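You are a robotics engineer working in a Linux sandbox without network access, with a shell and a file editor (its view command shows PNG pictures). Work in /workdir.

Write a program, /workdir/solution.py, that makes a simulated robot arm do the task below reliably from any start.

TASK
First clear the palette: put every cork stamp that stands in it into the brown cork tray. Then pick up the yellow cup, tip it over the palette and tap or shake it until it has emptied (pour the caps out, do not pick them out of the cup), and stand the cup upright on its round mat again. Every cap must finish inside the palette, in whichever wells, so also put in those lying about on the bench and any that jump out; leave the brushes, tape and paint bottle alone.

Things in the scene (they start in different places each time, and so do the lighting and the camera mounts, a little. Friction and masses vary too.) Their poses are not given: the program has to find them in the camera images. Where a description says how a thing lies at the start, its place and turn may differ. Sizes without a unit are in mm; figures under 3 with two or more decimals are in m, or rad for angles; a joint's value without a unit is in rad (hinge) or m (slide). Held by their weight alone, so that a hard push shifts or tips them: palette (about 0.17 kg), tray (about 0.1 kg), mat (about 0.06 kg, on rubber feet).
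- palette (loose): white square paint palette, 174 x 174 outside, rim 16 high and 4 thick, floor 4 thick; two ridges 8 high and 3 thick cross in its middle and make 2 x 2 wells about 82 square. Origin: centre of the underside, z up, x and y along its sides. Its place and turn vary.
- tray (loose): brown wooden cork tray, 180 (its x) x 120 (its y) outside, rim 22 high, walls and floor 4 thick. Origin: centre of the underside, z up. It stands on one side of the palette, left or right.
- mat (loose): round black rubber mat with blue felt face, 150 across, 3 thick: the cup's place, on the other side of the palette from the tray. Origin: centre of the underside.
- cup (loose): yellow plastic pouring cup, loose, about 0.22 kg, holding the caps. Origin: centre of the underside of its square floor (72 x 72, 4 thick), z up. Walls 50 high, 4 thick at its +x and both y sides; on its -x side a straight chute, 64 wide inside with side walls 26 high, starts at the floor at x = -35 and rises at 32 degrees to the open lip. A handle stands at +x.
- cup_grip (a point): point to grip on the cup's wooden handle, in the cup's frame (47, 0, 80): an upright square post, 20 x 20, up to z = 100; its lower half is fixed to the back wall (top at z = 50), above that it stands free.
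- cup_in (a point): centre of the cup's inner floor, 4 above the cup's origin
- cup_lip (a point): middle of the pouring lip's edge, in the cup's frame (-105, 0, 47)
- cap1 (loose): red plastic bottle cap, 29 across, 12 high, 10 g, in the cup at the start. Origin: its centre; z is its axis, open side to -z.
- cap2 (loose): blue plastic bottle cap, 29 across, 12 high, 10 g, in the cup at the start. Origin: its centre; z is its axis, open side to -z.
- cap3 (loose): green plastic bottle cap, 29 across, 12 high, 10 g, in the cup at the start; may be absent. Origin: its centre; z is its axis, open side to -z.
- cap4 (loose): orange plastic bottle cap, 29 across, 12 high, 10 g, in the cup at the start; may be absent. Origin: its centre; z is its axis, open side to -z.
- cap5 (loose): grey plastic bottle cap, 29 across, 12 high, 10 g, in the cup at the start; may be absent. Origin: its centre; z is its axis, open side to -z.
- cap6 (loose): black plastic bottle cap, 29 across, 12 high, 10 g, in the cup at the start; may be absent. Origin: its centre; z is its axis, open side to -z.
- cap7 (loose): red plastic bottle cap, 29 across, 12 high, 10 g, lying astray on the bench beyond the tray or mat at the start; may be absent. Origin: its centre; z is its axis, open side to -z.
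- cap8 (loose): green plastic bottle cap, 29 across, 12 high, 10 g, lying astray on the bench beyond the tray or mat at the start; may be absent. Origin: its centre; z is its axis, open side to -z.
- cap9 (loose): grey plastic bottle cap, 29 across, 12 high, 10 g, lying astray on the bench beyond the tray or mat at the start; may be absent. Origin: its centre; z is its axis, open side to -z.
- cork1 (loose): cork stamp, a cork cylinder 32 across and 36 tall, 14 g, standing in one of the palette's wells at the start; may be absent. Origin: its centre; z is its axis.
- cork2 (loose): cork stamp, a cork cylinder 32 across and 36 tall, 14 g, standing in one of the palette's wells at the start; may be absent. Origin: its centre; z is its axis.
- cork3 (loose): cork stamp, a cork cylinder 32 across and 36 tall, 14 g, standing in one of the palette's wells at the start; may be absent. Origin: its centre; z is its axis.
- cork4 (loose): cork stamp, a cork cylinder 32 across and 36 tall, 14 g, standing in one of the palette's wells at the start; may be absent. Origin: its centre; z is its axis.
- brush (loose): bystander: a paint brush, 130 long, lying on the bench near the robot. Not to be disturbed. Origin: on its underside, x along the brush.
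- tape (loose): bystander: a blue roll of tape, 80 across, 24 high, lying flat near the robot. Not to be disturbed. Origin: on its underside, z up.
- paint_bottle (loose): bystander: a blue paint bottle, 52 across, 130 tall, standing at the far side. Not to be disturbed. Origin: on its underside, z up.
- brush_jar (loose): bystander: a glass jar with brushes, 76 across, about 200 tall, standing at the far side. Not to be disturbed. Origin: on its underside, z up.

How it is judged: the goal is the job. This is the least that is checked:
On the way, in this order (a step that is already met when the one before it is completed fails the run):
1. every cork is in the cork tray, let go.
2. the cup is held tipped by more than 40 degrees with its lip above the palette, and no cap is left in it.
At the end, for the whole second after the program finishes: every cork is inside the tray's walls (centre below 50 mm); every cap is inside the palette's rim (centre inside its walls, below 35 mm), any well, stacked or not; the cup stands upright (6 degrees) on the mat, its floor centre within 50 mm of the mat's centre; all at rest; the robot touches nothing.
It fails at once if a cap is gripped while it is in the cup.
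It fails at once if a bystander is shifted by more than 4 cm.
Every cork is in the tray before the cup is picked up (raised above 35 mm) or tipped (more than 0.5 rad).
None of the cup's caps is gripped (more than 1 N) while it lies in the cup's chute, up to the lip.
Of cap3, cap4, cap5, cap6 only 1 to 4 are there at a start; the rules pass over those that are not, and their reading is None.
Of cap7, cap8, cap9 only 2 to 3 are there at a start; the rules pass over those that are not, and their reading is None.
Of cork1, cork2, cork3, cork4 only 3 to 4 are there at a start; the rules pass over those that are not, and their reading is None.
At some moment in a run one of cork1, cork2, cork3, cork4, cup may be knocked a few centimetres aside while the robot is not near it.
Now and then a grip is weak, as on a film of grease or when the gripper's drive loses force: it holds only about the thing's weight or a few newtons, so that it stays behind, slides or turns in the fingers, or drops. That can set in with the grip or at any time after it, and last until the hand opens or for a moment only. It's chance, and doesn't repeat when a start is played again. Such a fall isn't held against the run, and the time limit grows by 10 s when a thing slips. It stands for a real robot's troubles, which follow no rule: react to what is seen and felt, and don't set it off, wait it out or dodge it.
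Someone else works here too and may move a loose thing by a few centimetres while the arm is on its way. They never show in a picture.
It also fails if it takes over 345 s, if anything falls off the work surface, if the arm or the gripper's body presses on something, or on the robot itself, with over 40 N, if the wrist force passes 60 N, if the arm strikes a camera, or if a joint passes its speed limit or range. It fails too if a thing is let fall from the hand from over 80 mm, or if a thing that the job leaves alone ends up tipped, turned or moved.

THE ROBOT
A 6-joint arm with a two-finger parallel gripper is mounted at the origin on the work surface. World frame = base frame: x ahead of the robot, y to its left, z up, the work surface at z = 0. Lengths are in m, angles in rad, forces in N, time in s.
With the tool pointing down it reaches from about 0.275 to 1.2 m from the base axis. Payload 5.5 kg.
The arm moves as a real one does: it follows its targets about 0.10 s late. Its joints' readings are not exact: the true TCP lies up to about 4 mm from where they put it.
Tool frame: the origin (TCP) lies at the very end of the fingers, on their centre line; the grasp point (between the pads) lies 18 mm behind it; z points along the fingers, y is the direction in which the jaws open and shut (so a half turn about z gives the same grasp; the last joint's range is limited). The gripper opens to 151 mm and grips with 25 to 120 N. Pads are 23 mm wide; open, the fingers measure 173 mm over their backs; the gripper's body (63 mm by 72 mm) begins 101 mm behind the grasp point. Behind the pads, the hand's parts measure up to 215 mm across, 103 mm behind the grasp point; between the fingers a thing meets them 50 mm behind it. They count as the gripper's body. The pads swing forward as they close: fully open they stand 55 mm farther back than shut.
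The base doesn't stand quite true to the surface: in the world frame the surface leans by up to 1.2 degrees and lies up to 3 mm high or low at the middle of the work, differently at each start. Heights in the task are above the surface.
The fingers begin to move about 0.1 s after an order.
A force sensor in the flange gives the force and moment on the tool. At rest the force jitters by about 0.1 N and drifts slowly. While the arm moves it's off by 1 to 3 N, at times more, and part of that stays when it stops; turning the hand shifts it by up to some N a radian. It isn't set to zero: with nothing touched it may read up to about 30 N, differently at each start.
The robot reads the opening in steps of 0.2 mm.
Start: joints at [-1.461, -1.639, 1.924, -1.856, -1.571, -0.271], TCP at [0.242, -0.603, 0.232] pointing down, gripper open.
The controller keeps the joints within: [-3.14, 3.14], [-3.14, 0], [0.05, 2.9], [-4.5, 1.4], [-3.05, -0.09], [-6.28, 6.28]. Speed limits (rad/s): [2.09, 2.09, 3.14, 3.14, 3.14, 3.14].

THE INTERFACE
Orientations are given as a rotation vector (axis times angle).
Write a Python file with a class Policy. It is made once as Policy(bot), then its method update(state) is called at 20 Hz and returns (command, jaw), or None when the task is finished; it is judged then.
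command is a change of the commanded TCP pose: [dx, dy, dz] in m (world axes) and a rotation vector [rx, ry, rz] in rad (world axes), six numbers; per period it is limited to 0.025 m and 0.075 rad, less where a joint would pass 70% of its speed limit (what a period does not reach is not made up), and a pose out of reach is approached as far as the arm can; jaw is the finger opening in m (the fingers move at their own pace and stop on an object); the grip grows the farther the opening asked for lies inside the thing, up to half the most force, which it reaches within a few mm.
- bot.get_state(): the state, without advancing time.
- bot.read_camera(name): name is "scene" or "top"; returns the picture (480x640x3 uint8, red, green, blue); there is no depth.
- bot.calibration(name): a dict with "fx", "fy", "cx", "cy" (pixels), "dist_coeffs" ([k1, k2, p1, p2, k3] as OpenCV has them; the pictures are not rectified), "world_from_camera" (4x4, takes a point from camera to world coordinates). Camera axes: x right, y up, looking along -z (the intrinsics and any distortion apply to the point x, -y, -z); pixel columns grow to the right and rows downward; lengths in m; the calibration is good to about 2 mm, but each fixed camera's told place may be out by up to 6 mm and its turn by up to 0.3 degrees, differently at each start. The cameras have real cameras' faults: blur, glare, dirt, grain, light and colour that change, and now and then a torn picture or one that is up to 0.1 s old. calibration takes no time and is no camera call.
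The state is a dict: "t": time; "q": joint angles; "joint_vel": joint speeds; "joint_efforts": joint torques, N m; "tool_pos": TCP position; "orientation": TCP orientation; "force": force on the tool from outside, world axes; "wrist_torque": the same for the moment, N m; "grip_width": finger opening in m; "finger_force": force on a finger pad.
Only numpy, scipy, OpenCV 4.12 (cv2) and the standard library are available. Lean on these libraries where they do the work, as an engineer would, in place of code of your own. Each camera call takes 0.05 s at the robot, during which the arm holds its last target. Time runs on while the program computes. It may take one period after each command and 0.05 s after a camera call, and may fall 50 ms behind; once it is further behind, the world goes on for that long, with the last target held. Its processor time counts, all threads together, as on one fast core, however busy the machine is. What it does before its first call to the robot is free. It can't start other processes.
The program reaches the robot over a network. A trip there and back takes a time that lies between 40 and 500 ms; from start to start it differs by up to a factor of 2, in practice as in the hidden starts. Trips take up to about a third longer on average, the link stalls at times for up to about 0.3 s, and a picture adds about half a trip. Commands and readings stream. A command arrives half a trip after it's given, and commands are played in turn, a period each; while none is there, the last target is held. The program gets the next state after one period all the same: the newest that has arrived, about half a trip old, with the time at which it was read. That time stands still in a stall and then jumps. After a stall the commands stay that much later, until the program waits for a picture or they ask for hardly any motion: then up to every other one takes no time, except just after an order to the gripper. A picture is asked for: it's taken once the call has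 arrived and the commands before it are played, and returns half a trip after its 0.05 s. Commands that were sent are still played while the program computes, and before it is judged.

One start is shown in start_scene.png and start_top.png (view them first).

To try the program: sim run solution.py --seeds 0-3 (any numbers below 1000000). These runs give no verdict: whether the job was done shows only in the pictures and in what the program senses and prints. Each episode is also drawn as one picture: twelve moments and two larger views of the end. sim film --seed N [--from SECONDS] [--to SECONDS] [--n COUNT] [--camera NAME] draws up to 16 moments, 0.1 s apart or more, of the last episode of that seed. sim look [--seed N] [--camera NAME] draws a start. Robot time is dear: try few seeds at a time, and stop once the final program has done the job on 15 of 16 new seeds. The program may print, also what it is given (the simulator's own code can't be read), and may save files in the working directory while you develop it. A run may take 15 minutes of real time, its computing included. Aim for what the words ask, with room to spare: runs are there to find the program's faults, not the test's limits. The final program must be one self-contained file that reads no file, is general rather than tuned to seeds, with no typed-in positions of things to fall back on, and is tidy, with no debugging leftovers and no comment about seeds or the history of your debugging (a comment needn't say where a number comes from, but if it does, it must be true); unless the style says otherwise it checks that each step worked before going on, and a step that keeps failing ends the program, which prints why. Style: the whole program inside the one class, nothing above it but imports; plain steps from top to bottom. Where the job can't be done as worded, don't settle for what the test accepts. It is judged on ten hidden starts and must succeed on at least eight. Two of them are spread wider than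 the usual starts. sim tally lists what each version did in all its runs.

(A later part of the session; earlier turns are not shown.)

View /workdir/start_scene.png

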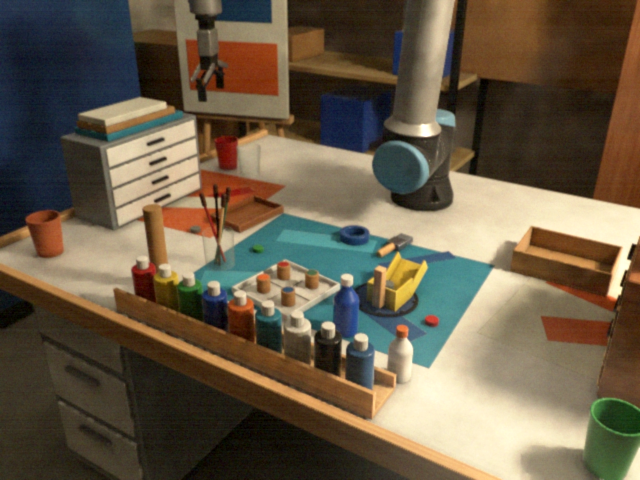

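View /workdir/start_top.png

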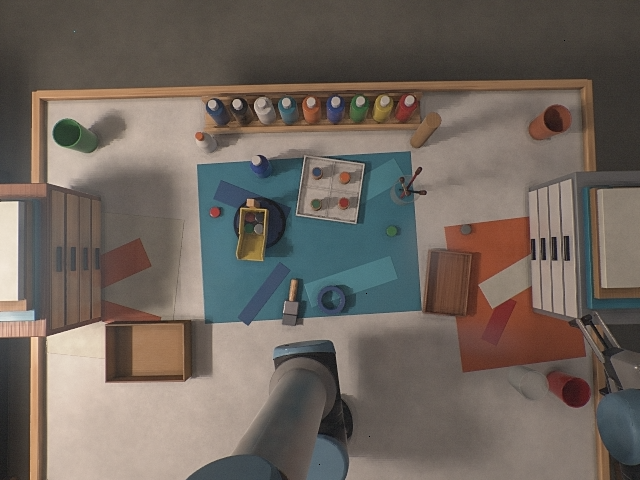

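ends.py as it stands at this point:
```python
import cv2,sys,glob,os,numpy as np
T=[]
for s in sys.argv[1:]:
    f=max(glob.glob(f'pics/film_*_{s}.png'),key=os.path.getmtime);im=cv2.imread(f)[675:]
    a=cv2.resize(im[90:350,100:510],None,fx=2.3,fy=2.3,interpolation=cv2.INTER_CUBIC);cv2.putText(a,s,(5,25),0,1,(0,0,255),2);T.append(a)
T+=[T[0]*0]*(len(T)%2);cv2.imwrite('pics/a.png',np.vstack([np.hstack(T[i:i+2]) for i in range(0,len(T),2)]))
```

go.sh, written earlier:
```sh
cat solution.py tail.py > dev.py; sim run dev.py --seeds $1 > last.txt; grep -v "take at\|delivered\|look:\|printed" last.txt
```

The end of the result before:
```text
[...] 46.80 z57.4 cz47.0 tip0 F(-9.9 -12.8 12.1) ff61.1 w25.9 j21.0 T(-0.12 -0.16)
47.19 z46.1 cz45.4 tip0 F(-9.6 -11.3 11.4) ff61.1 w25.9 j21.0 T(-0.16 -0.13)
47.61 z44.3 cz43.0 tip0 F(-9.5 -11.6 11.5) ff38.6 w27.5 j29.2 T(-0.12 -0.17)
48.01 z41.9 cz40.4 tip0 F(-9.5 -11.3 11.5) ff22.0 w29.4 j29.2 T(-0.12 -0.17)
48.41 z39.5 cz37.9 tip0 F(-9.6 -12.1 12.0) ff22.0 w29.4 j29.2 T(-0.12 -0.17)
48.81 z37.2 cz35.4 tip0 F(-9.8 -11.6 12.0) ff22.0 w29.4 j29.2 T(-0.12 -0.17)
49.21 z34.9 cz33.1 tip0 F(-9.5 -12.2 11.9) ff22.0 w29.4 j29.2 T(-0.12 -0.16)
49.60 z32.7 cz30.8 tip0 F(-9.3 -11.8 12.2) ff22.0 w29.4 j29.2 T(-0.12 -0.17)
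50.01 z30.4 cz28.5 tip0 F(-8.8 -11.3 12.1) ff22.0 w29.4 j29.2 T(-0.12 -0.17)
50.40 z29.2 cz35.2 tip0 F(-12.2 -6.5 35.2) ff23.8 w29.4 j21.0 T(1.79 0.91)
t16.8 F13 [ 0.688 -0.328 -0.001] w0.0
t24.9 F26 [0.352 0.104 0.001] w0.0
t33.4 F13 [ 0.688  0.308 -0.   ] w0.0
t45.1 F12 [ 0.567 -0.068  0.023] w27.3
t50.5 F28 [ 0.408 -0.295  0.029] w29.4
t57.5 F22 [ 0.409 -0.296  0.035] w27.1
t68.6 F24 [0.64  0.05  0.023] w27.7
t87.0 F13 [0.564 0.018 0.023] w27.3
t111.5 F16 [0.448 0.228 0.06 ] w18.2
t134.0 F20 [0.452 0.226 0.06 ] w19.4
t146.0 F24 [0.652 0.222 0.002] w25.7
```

```bash
cd /workdir; md5sum solution.py; for r in 300-303 304-307; do sim run solution.py --seeds $r | cut -c1-200 | grep -v "delivered\|printed\|drawn\|tipped and\|set down"; done; python3 ends.py 300 301 302 303 304 305 306 307
```

View /workdir/pics/a.png

```text
6680806452862af88b12d78b84cef822  solution.py
seed 300: ran (213.34 s, 5.3 s of it while the program computed)
  peaks (forces smoothed over 0.04 s; joint_speed as a share of its limit): {'wrist_N': 28.92, 'joint_speed': 0.57}; upsets: ['tray was moved 15 mm at 7.1 s']
    210.1 s  done: 4 corks seen in the tray, 7 caps seen in the palette, cup on its mat
seed 301: ran (227.91 s, 5.38 s of it while the program computed)
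  peaks (forces smoothed over 0.04 s; joint_speed as a share of its limit): {'wrist_N': 42.39, 'joint_speed': 0.57}; upsets: ['tray was moved 23 mm at 6.5 s']
    125.8 s  something is in the way, looking again
    224.6 s  done: 4 corks seen in the tray, 5 caps seen in the palette, cup on its mat
seed 302: ran (195.57 s, 5.77 s of it while the program computed)
  peaks (forces smoothed over 0.04 s; joint_speed as a share of its limit): {'wrist_N': 23.12, 'joint_speed': 0.57}; upsets: ['tray was moved 35 mm at 25.3 s']
    192.7 s  done: 4 corks seen in the tray, 5 caps seen in the palette, cup on its mat
seed 303: ran (184.12 s, 5.33 s of it while the program computed)
  peaks (forces smoothed over 0.04 s; joint_speed as a share of its limit): {'wrist_N': 27.91, 'joint_speed': 0.57}; upsets: ['cup knocked at 46.2 s']
    160.0 s  cap slipped out
    181.2 s  done: 3 corks seen in the tray, 6 caps seen in the palette, cup on its mat
4 run
seed 304: ran (172.49 s, 5.37 s of it while the program computed)
  peaks (forces smoothed over 0.04 s; joint_speed as a share of its limit): {'wrist_N': 24.26, 'joint_speed': 0.57}
    169.7 s  done: 3 corks seen in the tray, 7 caps seen in the palette, cup on its mat
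seed 305: ran (245.05 s, 5.76 s of it while the program computed)
  peaks (forces smoothed over 0.04 s; joint_speed as a share of its limit): {'wrist_N': 24.65, 'joint_speed': 0.57}; upsets: ['tray was moved 32 mm at 6.5 s', 'cork2 knocked at 15.2 s']
    192.8 s  cap slipped out
    241.7 s  done: 4 corks seen in the tray, 6 caps seen in the palette, cup on its mat
seed 306: ran (163.97 s, 4.87 s of it while the program computed)
  peaks (forces smoothed over 0.04 s; joint_speed as a share of its limit): {'wrist_N': 18.74, 'joint_speed': 0.55}; upsets: ['tray was moved 31 mm at 23.3 s']
    161.0 s  done: 3 corks seen in the tray, 5 caps seen in the palette, cup on its mat
seed 307: ran (179.92 s, 5.34 s of it while the program computed)
  peaks (forces smoothed over 0.04 s; joint_speed as a share of its limit): {'wrist_N': 23.09, 'joint_speed': 0.57}
    177.0 s  done: 3 corks seen in the tray, 7 caps seen in the palette, cup on its mat
4 run
```

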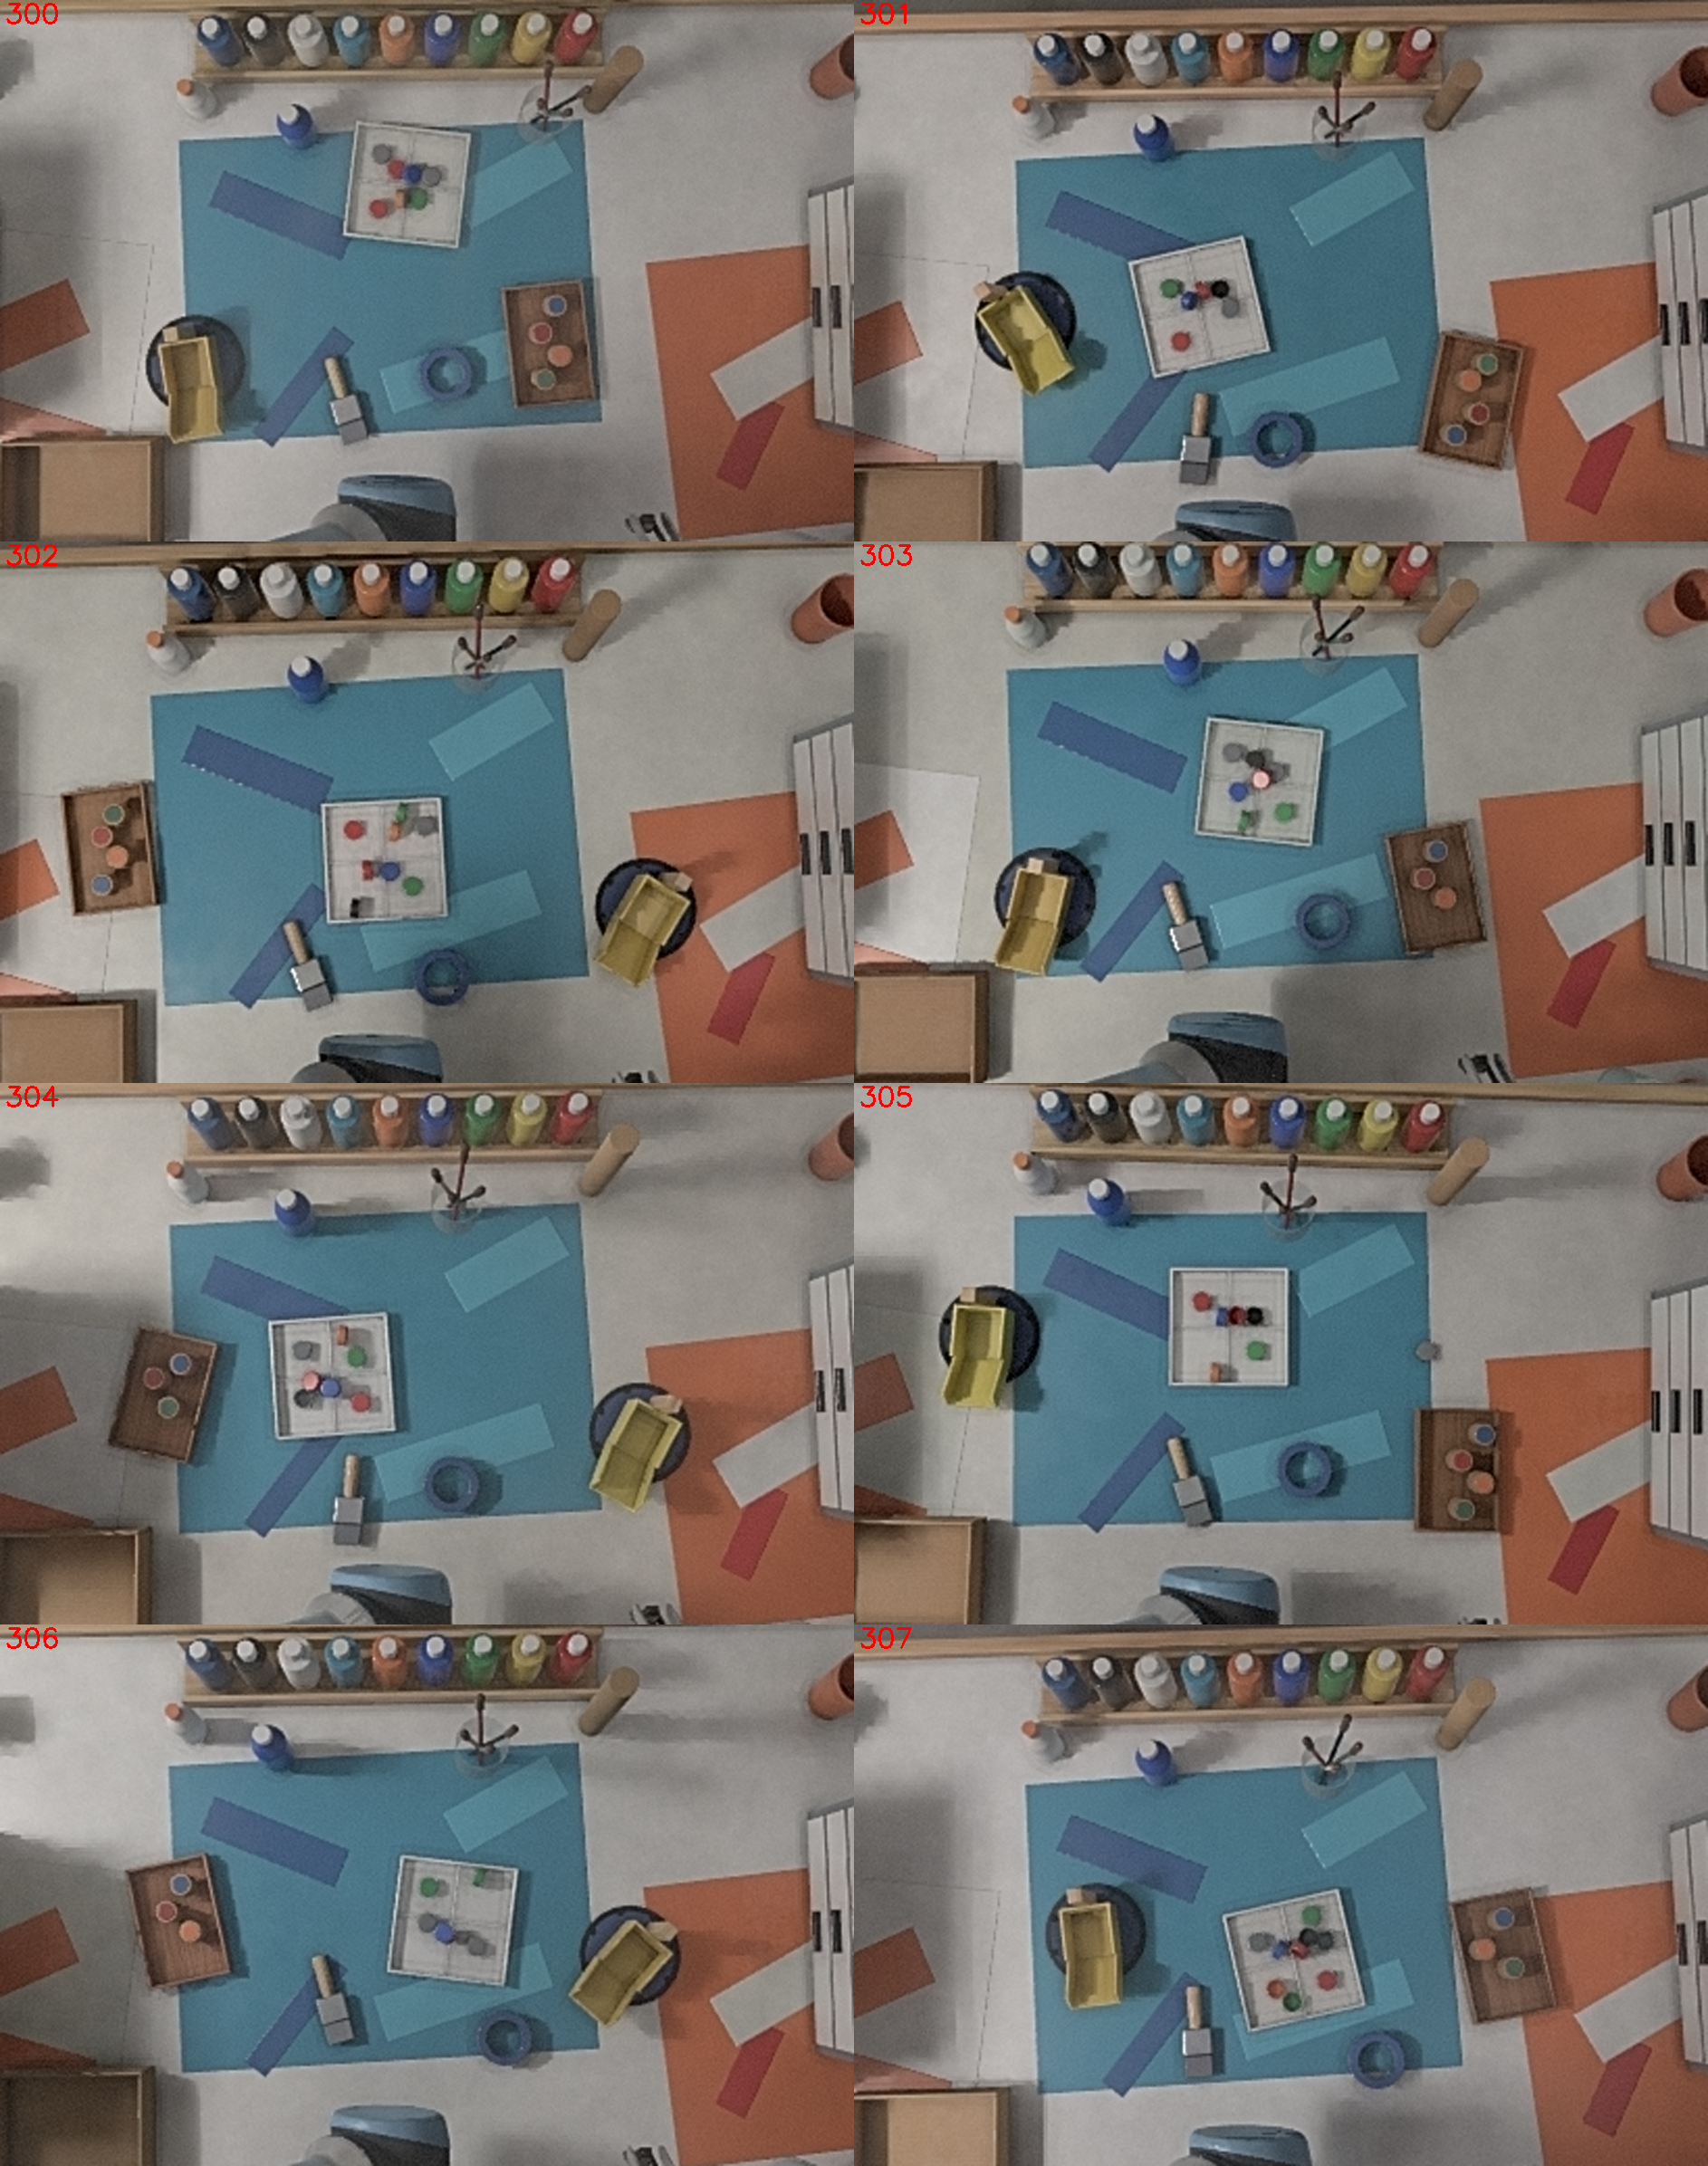

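```bash
cd /workdir && md5sum solution.py && cat solution.py | sed -n 1,480p
```

```bash
cd /workdir && sed -n 481,940p solution.py
```

```bash
cd /workdir && for f in go.sh tail.py rep.py off.py grab.py ends.py t3.py t4.py; do echo "--- $f"; cat $f; done; ls logs data | head -100
```

```text
6680806452862af88b12d78b84cef822  solution.py
import itertools

import cv2
import numpy as np
from scipy import ndimage, optimize
from scipy.spatial.transform import Rotation


class Policy:
    """Corks into the tray, pour the cup into the palette, gather the loose caps.

    The job is a generator that yields one command per period.
    A thing's place is (x, y, yaw) on the map, the top picture rectified onto the bench.
    A hand pose is (x, y, z, yaw, tip, lean): the TCP on the map and above the bench, and the
    ZYX Euler angles of a frame with x along the jaws and z from the fingers to the wrist.
    """

    PERIOD = 0.05
    CELL = 0.002
    MAP_CORNER = np.array([0.10, -0.70])
    MAP_SHAPE = (450, 700)
    WORK_CENTRE = np.array([0.52, 0.0])
    WORK_REACH = np.array([0.32, 0.57])
    LOOK_POINT = (0.18, -0.30, 0.18)  # from here the arm hides nothing of the work area
    TOOL_IN_HAND = Rotation.from_matrix([[0, 1, 0], [1, 0, 0], [0, 0, -1]])

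    CORK_WIDTH, CORK_HEIGHT = 0.032, 0.036
    CAP_WIDTH, CAP_HEIGHT = 0.029, 0.012
    FLOOR = 0.004  # of the palette and of the tray
    MAT_HEIGHT = 0.003
    POST_WIDTH, POST_HEIGHT = 0.020, 0.100
    CUP_HOLD = np.array([0.047, 0.0, 0.057])  # the TCP in the cup's frame
    CUP_LIP = np.array([-0.106, 0.0, 0.044])  # lower edge of the lip
    CUP_HEEL = np.array([-0.036, 0.0, 0.0])  # where the chute leaves the floor

    # Readings come late, so force is bounded by how far the target may lead the arm:
    HARD_LEAD = 0.0007  # where bare fingertips may meet something rigid
    SOFT_LEAD = 0.0022  # where whatever is met can give way
    LIGHT_GRIP = 12.0  # N, while a thing is being set down
    PIECE_GIVE, POST_GIVE = 7e-5, 3e-5  # m/N; how much the opening shrinks with the grip's force

    def __init__(self, bot):
        self.bot = bot
        self.camera = bot.calibration("top")
        self.eye = self.camera["world_from_camera"][:3, 3]
        self.plane = np.zeros(3)  # bench height = plane . (1, x, y)
        self.bias = np.zeros(2)  # map position minus robot position
        self.bias_weight = np.eye(2) / 9
        self.grid = self.MAP_CORNER + self.CELL * np.moveaxis(np.indices(self.MAP_SHAPE), 0, -1)
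        self.make_map_lookup()
        self.make_outlines()
        self.palette = self.tray = self.cup = self.mat = None
        self.corks, self.caps = [], []
        self.stowed = []  # where corks were put, in the tray's frame
        self.misses = []  # where grasps failed
        self.corks_cleared = self.poured = False
        self.state = bot.get_state()
        self.jaw = self.state["grip_width"]
        self.target = np.r_[self.state["tool_pos"], self.measured_angles()]
        self.steps = self.job()

    def update(self, state):
        self.state = state
        try:
            return next(self.steps, None)
        except RuntimeError as error:
            self.report(f"stopped: {error}")
            return None

    def report(self, text):
        print(f"{self.state['t']:5.1f} s  {text}")

    # ---------------------------------------------------------------- the job

    def job(self):
        self.find_things()
        yield from self.measure_bench()
        yield from self.look()
        for _ in range(3):
            yield from self.clear_corks()
            yield from self.empty_cup()
            yield from self.gather_caps()
            yield from self.look()
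            if (not self.corks_to_move() and not self.caps_to_move()
                    and self.cup_on_mat() and self.cup_is_empty()):
                self.report(f"done: {len(self.corks)} corks seen in the tray, "
                            f"{len(self.caps)} caps seen in the palette, cup on its mat")
                return
        raise RuntimeError("things do not stay where they are put")

    def measure_bench(self):
        """Touch three bare spots and fit the bench's plane through them.

        Each touch starts just above the highest the bench can be, given the touches so far.
        """
        self.jaw = 0.0
        yield from self.travel([*self.LOOK_POINT, 0, 0, 0])
        rows, heights = np.empty((0, 3)), np.empty(0)
        prior = np.diag(np.square([0.0022, 0.009, 0.009]))
        for spot in self.bare_spots():
            row = np.r_[1, spot - self.WORK_CENTRE]
            gain = prior @ rows.T @ np.linalg.inv(rows @ prior @ rows.T + 1e-6 * np.eye(len(rows)))
            expected = row @ gain @ heights
            doubt = 3.5 * np.sqrt(row @ (prior - gain @ rows @ prior) @ row)
            yield from self.travel([*spot, expected + doubt, 0, 0, 0])
            height = yield from self.creep(expected - doubt - 0.004, self.HARD_LEAD)
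            if height is None:
                raise RuntimeError("the bench is not where it should be")
            rows, heights = np.vstack([rows, row]), np.r_[heights, height]
        self.plane = np.linalg.solve(rows + np.r_[0, self.WORK_CENTRE], heights)
        self.make_map_lookup()
        self.make_map()
        self.remember_map()

    def clear_corks(self):
        for _ in range(10):
            if not self.corks_to_move() and not self.corks_cleared:
                yield from self.look()
            if not self.corks_to_move():
                break
            yield from self.shift(self.least_missed(self.corks_to_move()))
        if self.corks_to_move():
            raise RuntimeError("a cork will not go into the tray")
        if not self.corks_cleared:
            self.corks_cleared = True
            self.stowed += [self.local(self.tray, cork["at"]) for cork in self.corks]
            self.remember_map()

    def empty_cup(self):
        """Pour until the cup is seen empty, and leave it standing on the mat."""
        for _ in range(7):
            emptied = self.poured and self.cup_is_empty()
            if emptied and self.cup_on_mat():
                return
            level = self.cup_is_level()
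            if (yield from self.take_cup(level)):
                intact = level and (emptied or (yield from self.pour()))
                yield from self.stand_cup(intact)
            yield from self.look()
        raise RuntimeError("the cup will not empty or will not stand on its mat")

    def gather_caps(self):
        for _ in range(14):
            if not self.caps_to_move():
                return
            cap = self.least_missed(self.caps_to_move())
            if self.missed(cap["at"]) >= 4:
                break
            yield from self.shift(cap)
        raise RuntimeError("a cap will not go into the palette")

    # ---------------------------------------------------------------- corks and caps

    def corks_to_move(self):
        return [cork for cork in self.corks if not self.in_tray(cork["at"])]

    def caps_to_move(self):
        return [cap for cap in self.caps if not self.inside(self.palette, cap["at"], 0.079)]

    def missed(self, at):
        """How many grasps have failed about here."""
        return sum(np.linalg.norm(at - miss) < 0.015 for miss in self.misses)

    def least_missed(self, pieces):
        return min(pieces, key=lambda piece: self.missed(piece["at"]))

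    def shift(self, piece):
        """Carry one cork to the tray or one cap to the palette, then look at the result."""
        self.corks = [other for other in self.corks if other is not piece]
        self.caps = [other for other in self.caps if other is not piece]
        self.jaw = 0.058
        grasp = self.choose_grasp(piece)
        by_rim = piece["hold"] < 0.023 and (self.inside(self.palette, piece["at"], 0.135)
                                            or self.in_tray(piece["at"], 0.048))
        levels = (max(piece["top"], 0.022), 0) if by_rim else (piece["top"], piece["top"])
        width = yield from self.take(grasp, levels, piece["width"], self.PIECE_GIVE)
        if width is None:
            self.report(f"no hold on the {piece['kind']}, looking again")
            self.misses.append(piece["at"])
            yield from self.look()
            return
        is_cork = width > (self.CORK_WIDTH + self.CAP_WIDTH) / 2 - 0.0005
        drop = yield from self.put_down(is_cork, grasp, grasp[2] - piece["base"])
        self.report(f"{'cork' if is_cork else 'cap'} {'slipped out' if drop is None else 'delivered'}")
        yield from self.release(width + 0.013)
        stowed, tray = is_cork and drop is not None, self.tray
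        if stowed:
            self.stowed.append(self.local(tray, drop[:2]))
        yield from self.look()
        if stowed and piece["yaw"] is None and np.linalg.norm(self.tray[:2] - tray[:2]) < 0.004:
            self.learn_bias(grasp, drop)

    def put_down(self, is_cork, grasp, hang):
        """Lower the held piece at a free place. Returns the pose there, or None if it was lost.

        `hang` is how far the piece reaches below the TCP.
        """
        load, firm = np.array([[0, 0, 0.012 - hang, 0.016]]), self.jaw
        for last_try in (False, True):
            drop = self.choose_drop(is_cork, grasp, hang)
            hover = drop + [0, 0, 0.021 if is_cork else 0.012, 0, 0, 0]
            yield from self.travel(hover, load, speed=0.25)
            yield from self.settle()
            if not self.holding():
                return None
            self.loosen(self.CORK_WIDTH if is_cork else self.CAP_WIDTH, self.PIECE_GIVE)
            touch = yield from self.creep(drop[2], self.SOFT_LEAD)
            if not self.holding():
                return None
            if touch is None or touch < drop[2] + 0.004 or last_try:
                return drop
            self.report("something is in the way, looking again")
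            self.jaw = firm
            yield from self.look(load)

    def choose_grasp(self, piece):
        """The pose that keeps the hand clearest of other things, its fingers over bare ground."""
        yaws = np.radians(np.arange(-180, 180, 10.0))
        if piece["yaw"] is not None:
            yaws = piece["yaw"] + np.pi / 2 * np.arange(-2, 2)
        poses = np.array([[*piece["at"], piece["hold"] + self.corner_dip(lean), yaw, 0, lean]
                          for yaw in yaws for lean in (0, 0.2, -0.2, 0.4, -0.4)])
        room = np.min([self.clearance(poses + [0, 0, up, 0, 0, 0]) for up in (0, 0.04)], axis=0)
        clutter = self.clutter_under_fingers(poses, 0.034)
        # Jaws along the tray make a quarter turn before the drop; a retry turns them anew.
        liked = self.tray[2] + np.pi / 3 * self.missed(piece["at"])
        merit = (np.minimum(room, 0.014) - 0.006 * clutter - 0.015 * abs(poses[:, 5])
                 - 0.0005 * abs(poses[:, 3]) + 0.002 * np.cos(2 * (poses[:, 3] - liked)))
        grasp = poses[merit.argmax()]
        grasp[2] -= self.setback(piece["width"])
        return grasp

    def choose_drop(self, is_cork, grasp, hang):
        """A free place in the tray, where the corks go in a zigzag, or in a palette well."""
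        if is_cork:
            place, height, turns = self.tray, self.FLOOR + hang + 0.002, (-1, 1)
            spots = np.array([[18, 14], [-18, -14], [54, -14], [-54, 14], [54, 14], [-54, -14]]) / 1000
            dislike = 0.0005 * np.arange(len(spots))
        else:
            place, height, turns = self.palette, 0.017 + hang, (-1, 0, 1, 2)
            spots = np.mgrid[-56:57:8, -56:57:8].reshape(2, -1).T / 1000
            dislike = 0.2 * np.linalg.norm(abs(spots) - 0.04, axis=1)
        poses = np.array([[*at, height, place[2] + np.pi / 2 * turn, 0, grasp[5]]
                          for turn in turns for at in self.placed(place, spots)])
        room = self.clearance(poses - [0, 0, 0.012 * (not is_cork), 0, 0, 0], jaw=0.045)
        others = [other["at"] for other in self.corks + self.caps]
        for at in others + [self.placed(self.tray, spot) for spot in self.stowed]:
            room = np.minimum(room, np.linalg.norm(poses[:, :2] - at, axis=1) - 0.032)
        merit = np.minimum(room, 0.004) - np.tile(dislike, len(turns))
        merit -= 0.0002 * abs(poses[:, 3] - grasp[3])
        if not is_cork:
            merit -= 0.004 * sum(self.clutter_under_fingers(poses, spread) for spread in (0.008, 0.028))
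        return poses[merit.argmax()]

    def clutter_under_fingers(self, poses, spread):
        jaws = spread * np.c_[np.cos(poses[:, 3]), np.sin(poses[:, 3])]
        return sum(self.sample(self.clutter, self.cells(poses[:, :2] + side * jaws, 0.01))
                   for side in (-1, 1))

    def learn_bias(self, grasp, drop):
        """Correct the camera-to-robot offset from where a cork is seen after being set down.

        The jaws centre the cork along their own axis only, so the part of the offset across
        them at the grasp is carried along to the drop.
        """
        errors = [cork["at"] - drop[:2] for cork in self.corks]
        error = min(errors, key=np.linalg.norm, default=np.ones(2))
        if np.linalg.norm(error) < 0.026:
            across = [np.array([-np.sin(pose[3]), np.cos(pose[3])]) for pose in (drop, grasp)]
            effect = np.eye(2) - np.outer(*across)
            self.bias_weight += effect.T @ effect
            self.bias = self.bias + np.linalg.solve(self.bias_weight, effect.T @ error)

    # ---------------------------------------------------------------- the cup

    def cup_on_mat(self):
        return np.linalg.norm(self.cup[:2] - self.mat[:2]) < 0.025

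    def cup_is_level(self):
        """False if the cup may be resting on the palette or the tray, as after a slip."""
        footprint = np.array([[36, 36], [36, -36], [-36, 36], [-36, -36], [57, 0]]) / 1000
        corners = self.placed(self.cup, footprint)
        return not (self.inside(self.palette, corners, 0.087) | self.in_tray(corners, 0)).any()

    def hand_for_cup(self, point, at, yaw, tilt=0.0):
        """The hand pose that brings a point of the held cup to a given position."""
        turn = Rotation.from_euler("ZY", [yaw, -tilt])
        return np.r_[at + turn.apply(self.CUP_HOLD - point), yaw, -tilt, 0]

    def take_cup(self, level):
        """Grip the handle front and back, so that the cup's weight cannot swivel it."""
        self.jaw = 0.056 if level else 0.075
        base = self.MAT_HEIGHT if level else 0.02
        grasp = self.hand_for_cup(np.zeros(3), [*self.cup[:2], base], self.cup[2])
        levels = base + self.POST_HEIGHT, self.MAT_HEIGHT + self.POST_HEIGHT
        if (yield from self.take(grasp, levels, self.POST_WIDTH, self.POST_GIVE)) is None:
            self.report("no hold on the cup, looking again")
            return False
        self.cup = None  # in the hand, so no longer an obstacle
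        self.cup_opening = self.state["grip_width"]
        yield from self.follow(self.trajectory([grasp + [0, 0, 0.032, 0, 0, 0]], 0.08))
        yield from self.settle()
        return True

    def pouring_pose(self, yaw, degrees, back, height):
        """Lip `back` short of the palette's centre, the cup's lowest edge at `height`."""
        tilt = np.radians(degrees)
        lip_over_heel = (self.CUP_LIP - self.CUP_HEEL) @ [np.sin(tilt), 0, np.cos(tilt)]
        lip = self.palette[:2] + back * np.array([np.cos(yaw), np.sin(yaw)])
        return self.hand_for_cup(self.CUP_LIP, [*lip, height + max(lip_over_heel, 0)], yaw, tilt)

    def choose_pouring_yaw(self):
        """The direction that leaves most room to the things around and to the joints' limits."""
        def merit(yaw):
            poses = np.array([self.pouring_pose(yaw, degrees, 0.03, 0.032)
                              for degrees in range(0, 81, 10)])
            q, wrist_reach = self.joints(poses)
            ease = min((q[:, 3] + 4.4).min(), (2.8 - q[:, 2]).min(),
                       1.15 - abs(q[:, 4] + np.pi / 2).max(), 3 * (wrist_reach.min() - 0.22))
            room = self.clearance(poses, self.cup_balls, tall_only=True).min()
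            return min(ease, 0.2) / 5 + min(room, 0.03) - 0.003 * abs(yaw - self.pose[3])
        return max(np.radians(np.arange(-150, 151, 5.0)), key=merit)

    def pour(self):
        """Tip and shake the cup over the palette and right it. False if that was cut short."""
        yaw = self.choose_pouring_yaw()
        low = 0.025 if len(self.caps) == len(self.caps_to_move()) else 0.044  # above any caps there
        ready = self.pouring_pose(yaw, 0, 0.018, low + 0.01)
        if not (yield from self.carry(self.route(ready, self.cup_balls, 0.2))):
            return False
        tipping = [self.pouring_pose(yaw, degrees, 0.018, low) for degrees in range(10, 46, 5)]
        # Tip on slowly while shaking, and draw the lip back and up from the caps already out.
        shares = np.linspace(0, 1, 131)
        shaking = np.array([self.pouring_pose(yaw, 45 + 35 * min(1.25 * share, 1),
                                              0.018 + 0.027 * share, low + 0.01 * share ** 4)
                            for share in shares])
        shake = 0.004 * np.sin(2 * np.pi * np.arange(len(shares)) / 5)
        shaking[:, :2] += np.outer(shake, [np.cos(yaw), np.sin(yaw)])
        poses = np.vstack([self.trajectory(tipping, 0.15, 0.6), shaking, [shaking[-1]] * 12])
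        completed = yield from self.carry(poses)
        if completed:
            self.poured = True
            self.report("cup tipped and shaken")
        if self.holding():
            righting = [self.pouring_pose(yaw, degrees, 0.045, 0.05)
                        for degrees in np.linspace(-np.degrees(self.pose[4]), 0, 8)]
            yield from self.follow(self.trajectory(righting, 0.2, 0.8), while_held=True)
        return completed

    def carry(self, poses):
        """Follow the poses; False as soon as the cup slips or runs into something."""
        usual = self.state["force"]
        for pose in poses:
            slid = abs(self.state["grip_width"] - self.cup_opening) > 0.0007
            if (slid or self.state["finger_force"] < 25
                    or np.linalg.norm(self.state["force"] - usual) > 14):
                self.report("the cup is slipping or caught")
                return False
            usual = 0.95 * usual + 0.05 * self.state["force"]
            yield self.command(pose)
        return True

    def stand_cup(self, intact):
        """Lower the cup onto the mat until it is felt to stand, and draw the hand off the handle.

        It comes in high, because the cup may have slid down in the fingers.
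        """
        stand = self.hand_for_cup(np.zeros(3), [*self.mat[:2], self.MAT_HEIGHT], self.stand_yaw)
        load = self.cup_balls - [0, 0, 0.0 if intact else 0.025, 0]
        if self.holding():
            hover = stand + [0, 0, 0.035 if intact else 0.045, 0, 0, 0]
            yield from self.follow(self.route(hover, load, speed=0.2), while_held=True)
            yield from self.settle()
        if self.holding():
            self.loosen(self.POST_WIDTH, self.POST_GIVE)
            yield from self.creep(stand[2] - 0.0005, self.SOFT_LEAD)
        self.report("cup set down" if self.holding() else "cup slipped out")
        yield from self.release(0.056)
        upwards = 0.06 * Rotation.from_euler("ZYX", self.pose[3:]).apply([0, 0, 1])
        clear = self.pose + np.r_[upwards, 0, 0, 0]
        upright = np.r_[clear[:2], max(clear[2], 0.17), clear[3], 0, 0]
        yield from self.follow(self.trajectory([clear, upright]))

    # ---------------------------------------------------------------- gripping

    @staticmethod
    def setback(opening):
        """How far the fingertips stand behind the TCP at an opening."""
        return 0.08 - np.sqrt(0.08 ** 2 - (opening / 2) ** 2)

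    @staticmethod
    def corner_dip(lean):
        """How far a pad's corner hangs below the TCP when the hand leans."""
        return 0.0115 * abs(np.sin(lean))

    def take(self, grasp, levels, width, give):
        """Come down around a thing and grip it. Returns its width, or None if that failed.

        Between the two levels the fingertips may land on something rigid, such as the top of
        the thing itself if it has been moved, so there they go slowest.
        """
        upper, lower = np.array(levels) - self.setback(self.jaw) + self.corner_dip(grasp[5])
        yield from self.travel(np.r_[grasp[:2], upper + 0.0025, grasp[3:]])
        for depth, lead in ((max(lower - 0.002, grasp[2]), self.HARD_LEAD), (grasp[2], self.SOFT_LEAD)):
            if (yield from self.creep(depth, lead)) is not None:
                return None
        opening, self.jaw = self.jaw, width - 0.011
        yield from self.await_fingers()
        force = self.state["finger_force"]
        found = self.state["grip_width"] + give * force
        if force > 20 and abs(found - width) < 0.006:
            return found
        yield from self.release(opening)
        return None

    def holding(self):
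        return self.state["grip_width"] > self.jaw + 0.001 or self.state["finger_force"] > 0.5

    def release(self, opening):
        self.jaw = opening
        yield from self.await_fingers()

    def await_fingers(self):
        """Wait until the fingers have reached the opening asked for or stopped on something."""
        start = self.state["t"]
        while self.state["t"] < start + 2.5:
            width, then = self.state["grip_width"], self.state["t"]
            while self.state["t"] < then + 0.09:
                yield self.command(self.pose)
            now = self.state["grip_width"]
            blocked = now > self.jaw and self.state["finger_force"] > 5 and abs(now - width) < 3e-4
            if blocked or abs(now - self.jaw) < 0.001:
                return

    # ---------------------------------------------------------------- moving

    def to_robot(self, pose):
        xy = pose[:2] - self.bias
        return np.r_[xy, pose[2] + self.plane @ np.r_[1, xy], pose[3:]]

    def to_map(self, pose):
        return np.r_[pose[:2] + self.bias, pose[2] - self.plane @ np.r_[1, pose[:2]], pose[3:]]

    @property
    def pose(self):
        return self.to_map(self.target)

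    def measured_angles(self):
        hand = Rotation.from_rotvec(self.state["orientation"]) * self.TOOL_IN_HAND.inv()
        return hand.as_euler("ZYX")

    def command(self, pose):
        old, self.target = self.target, self.to_robot(pose)
        turn = (Rotation.from_euler("ZYX", self.target[3:])
                * Rotation.from_euler("ZYX", old[3:]).inv())
        return np.r_[self.target[:3] - old[:3], turn.as_rotvec()], self.jaw

    def follow(self, poses, while_held=False):
        for pose in poses:
            if while_held and not self.holding():
                return
            yield self.command(pose)

    def settle(self):
        """Wait for the arm to arrive; if it has fallen short, carry on from where it is."""
        start = self.state["t"]
        while np.linalg.norm(self.state["tool_pos"] - self.target[:3]) > 0.0005:
            if self.state["t"] > start + 2.0:
                change = (self.measured_angles() - self.target[3:] + np.pi) % (2 * np.pi) - np.pi
                self.target = np.r_[self.state["tool_pos"], self.target[3:] + change]
                return
            yield self.command(self.pose)

    def creep(self, depth, lead):
        """Feel the way down to `depth`. Returns the height of a touch, or None without one."""
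        yield from self.settle()
        rest, start = self.state["force"][2], self.state["t"]
        bare = self.state["finger_force"] < 0.1
        while self.state["t"] < start + 40:
            pose, height = self.pose, self.to_map(self.state["tool_pos"])[2]
```

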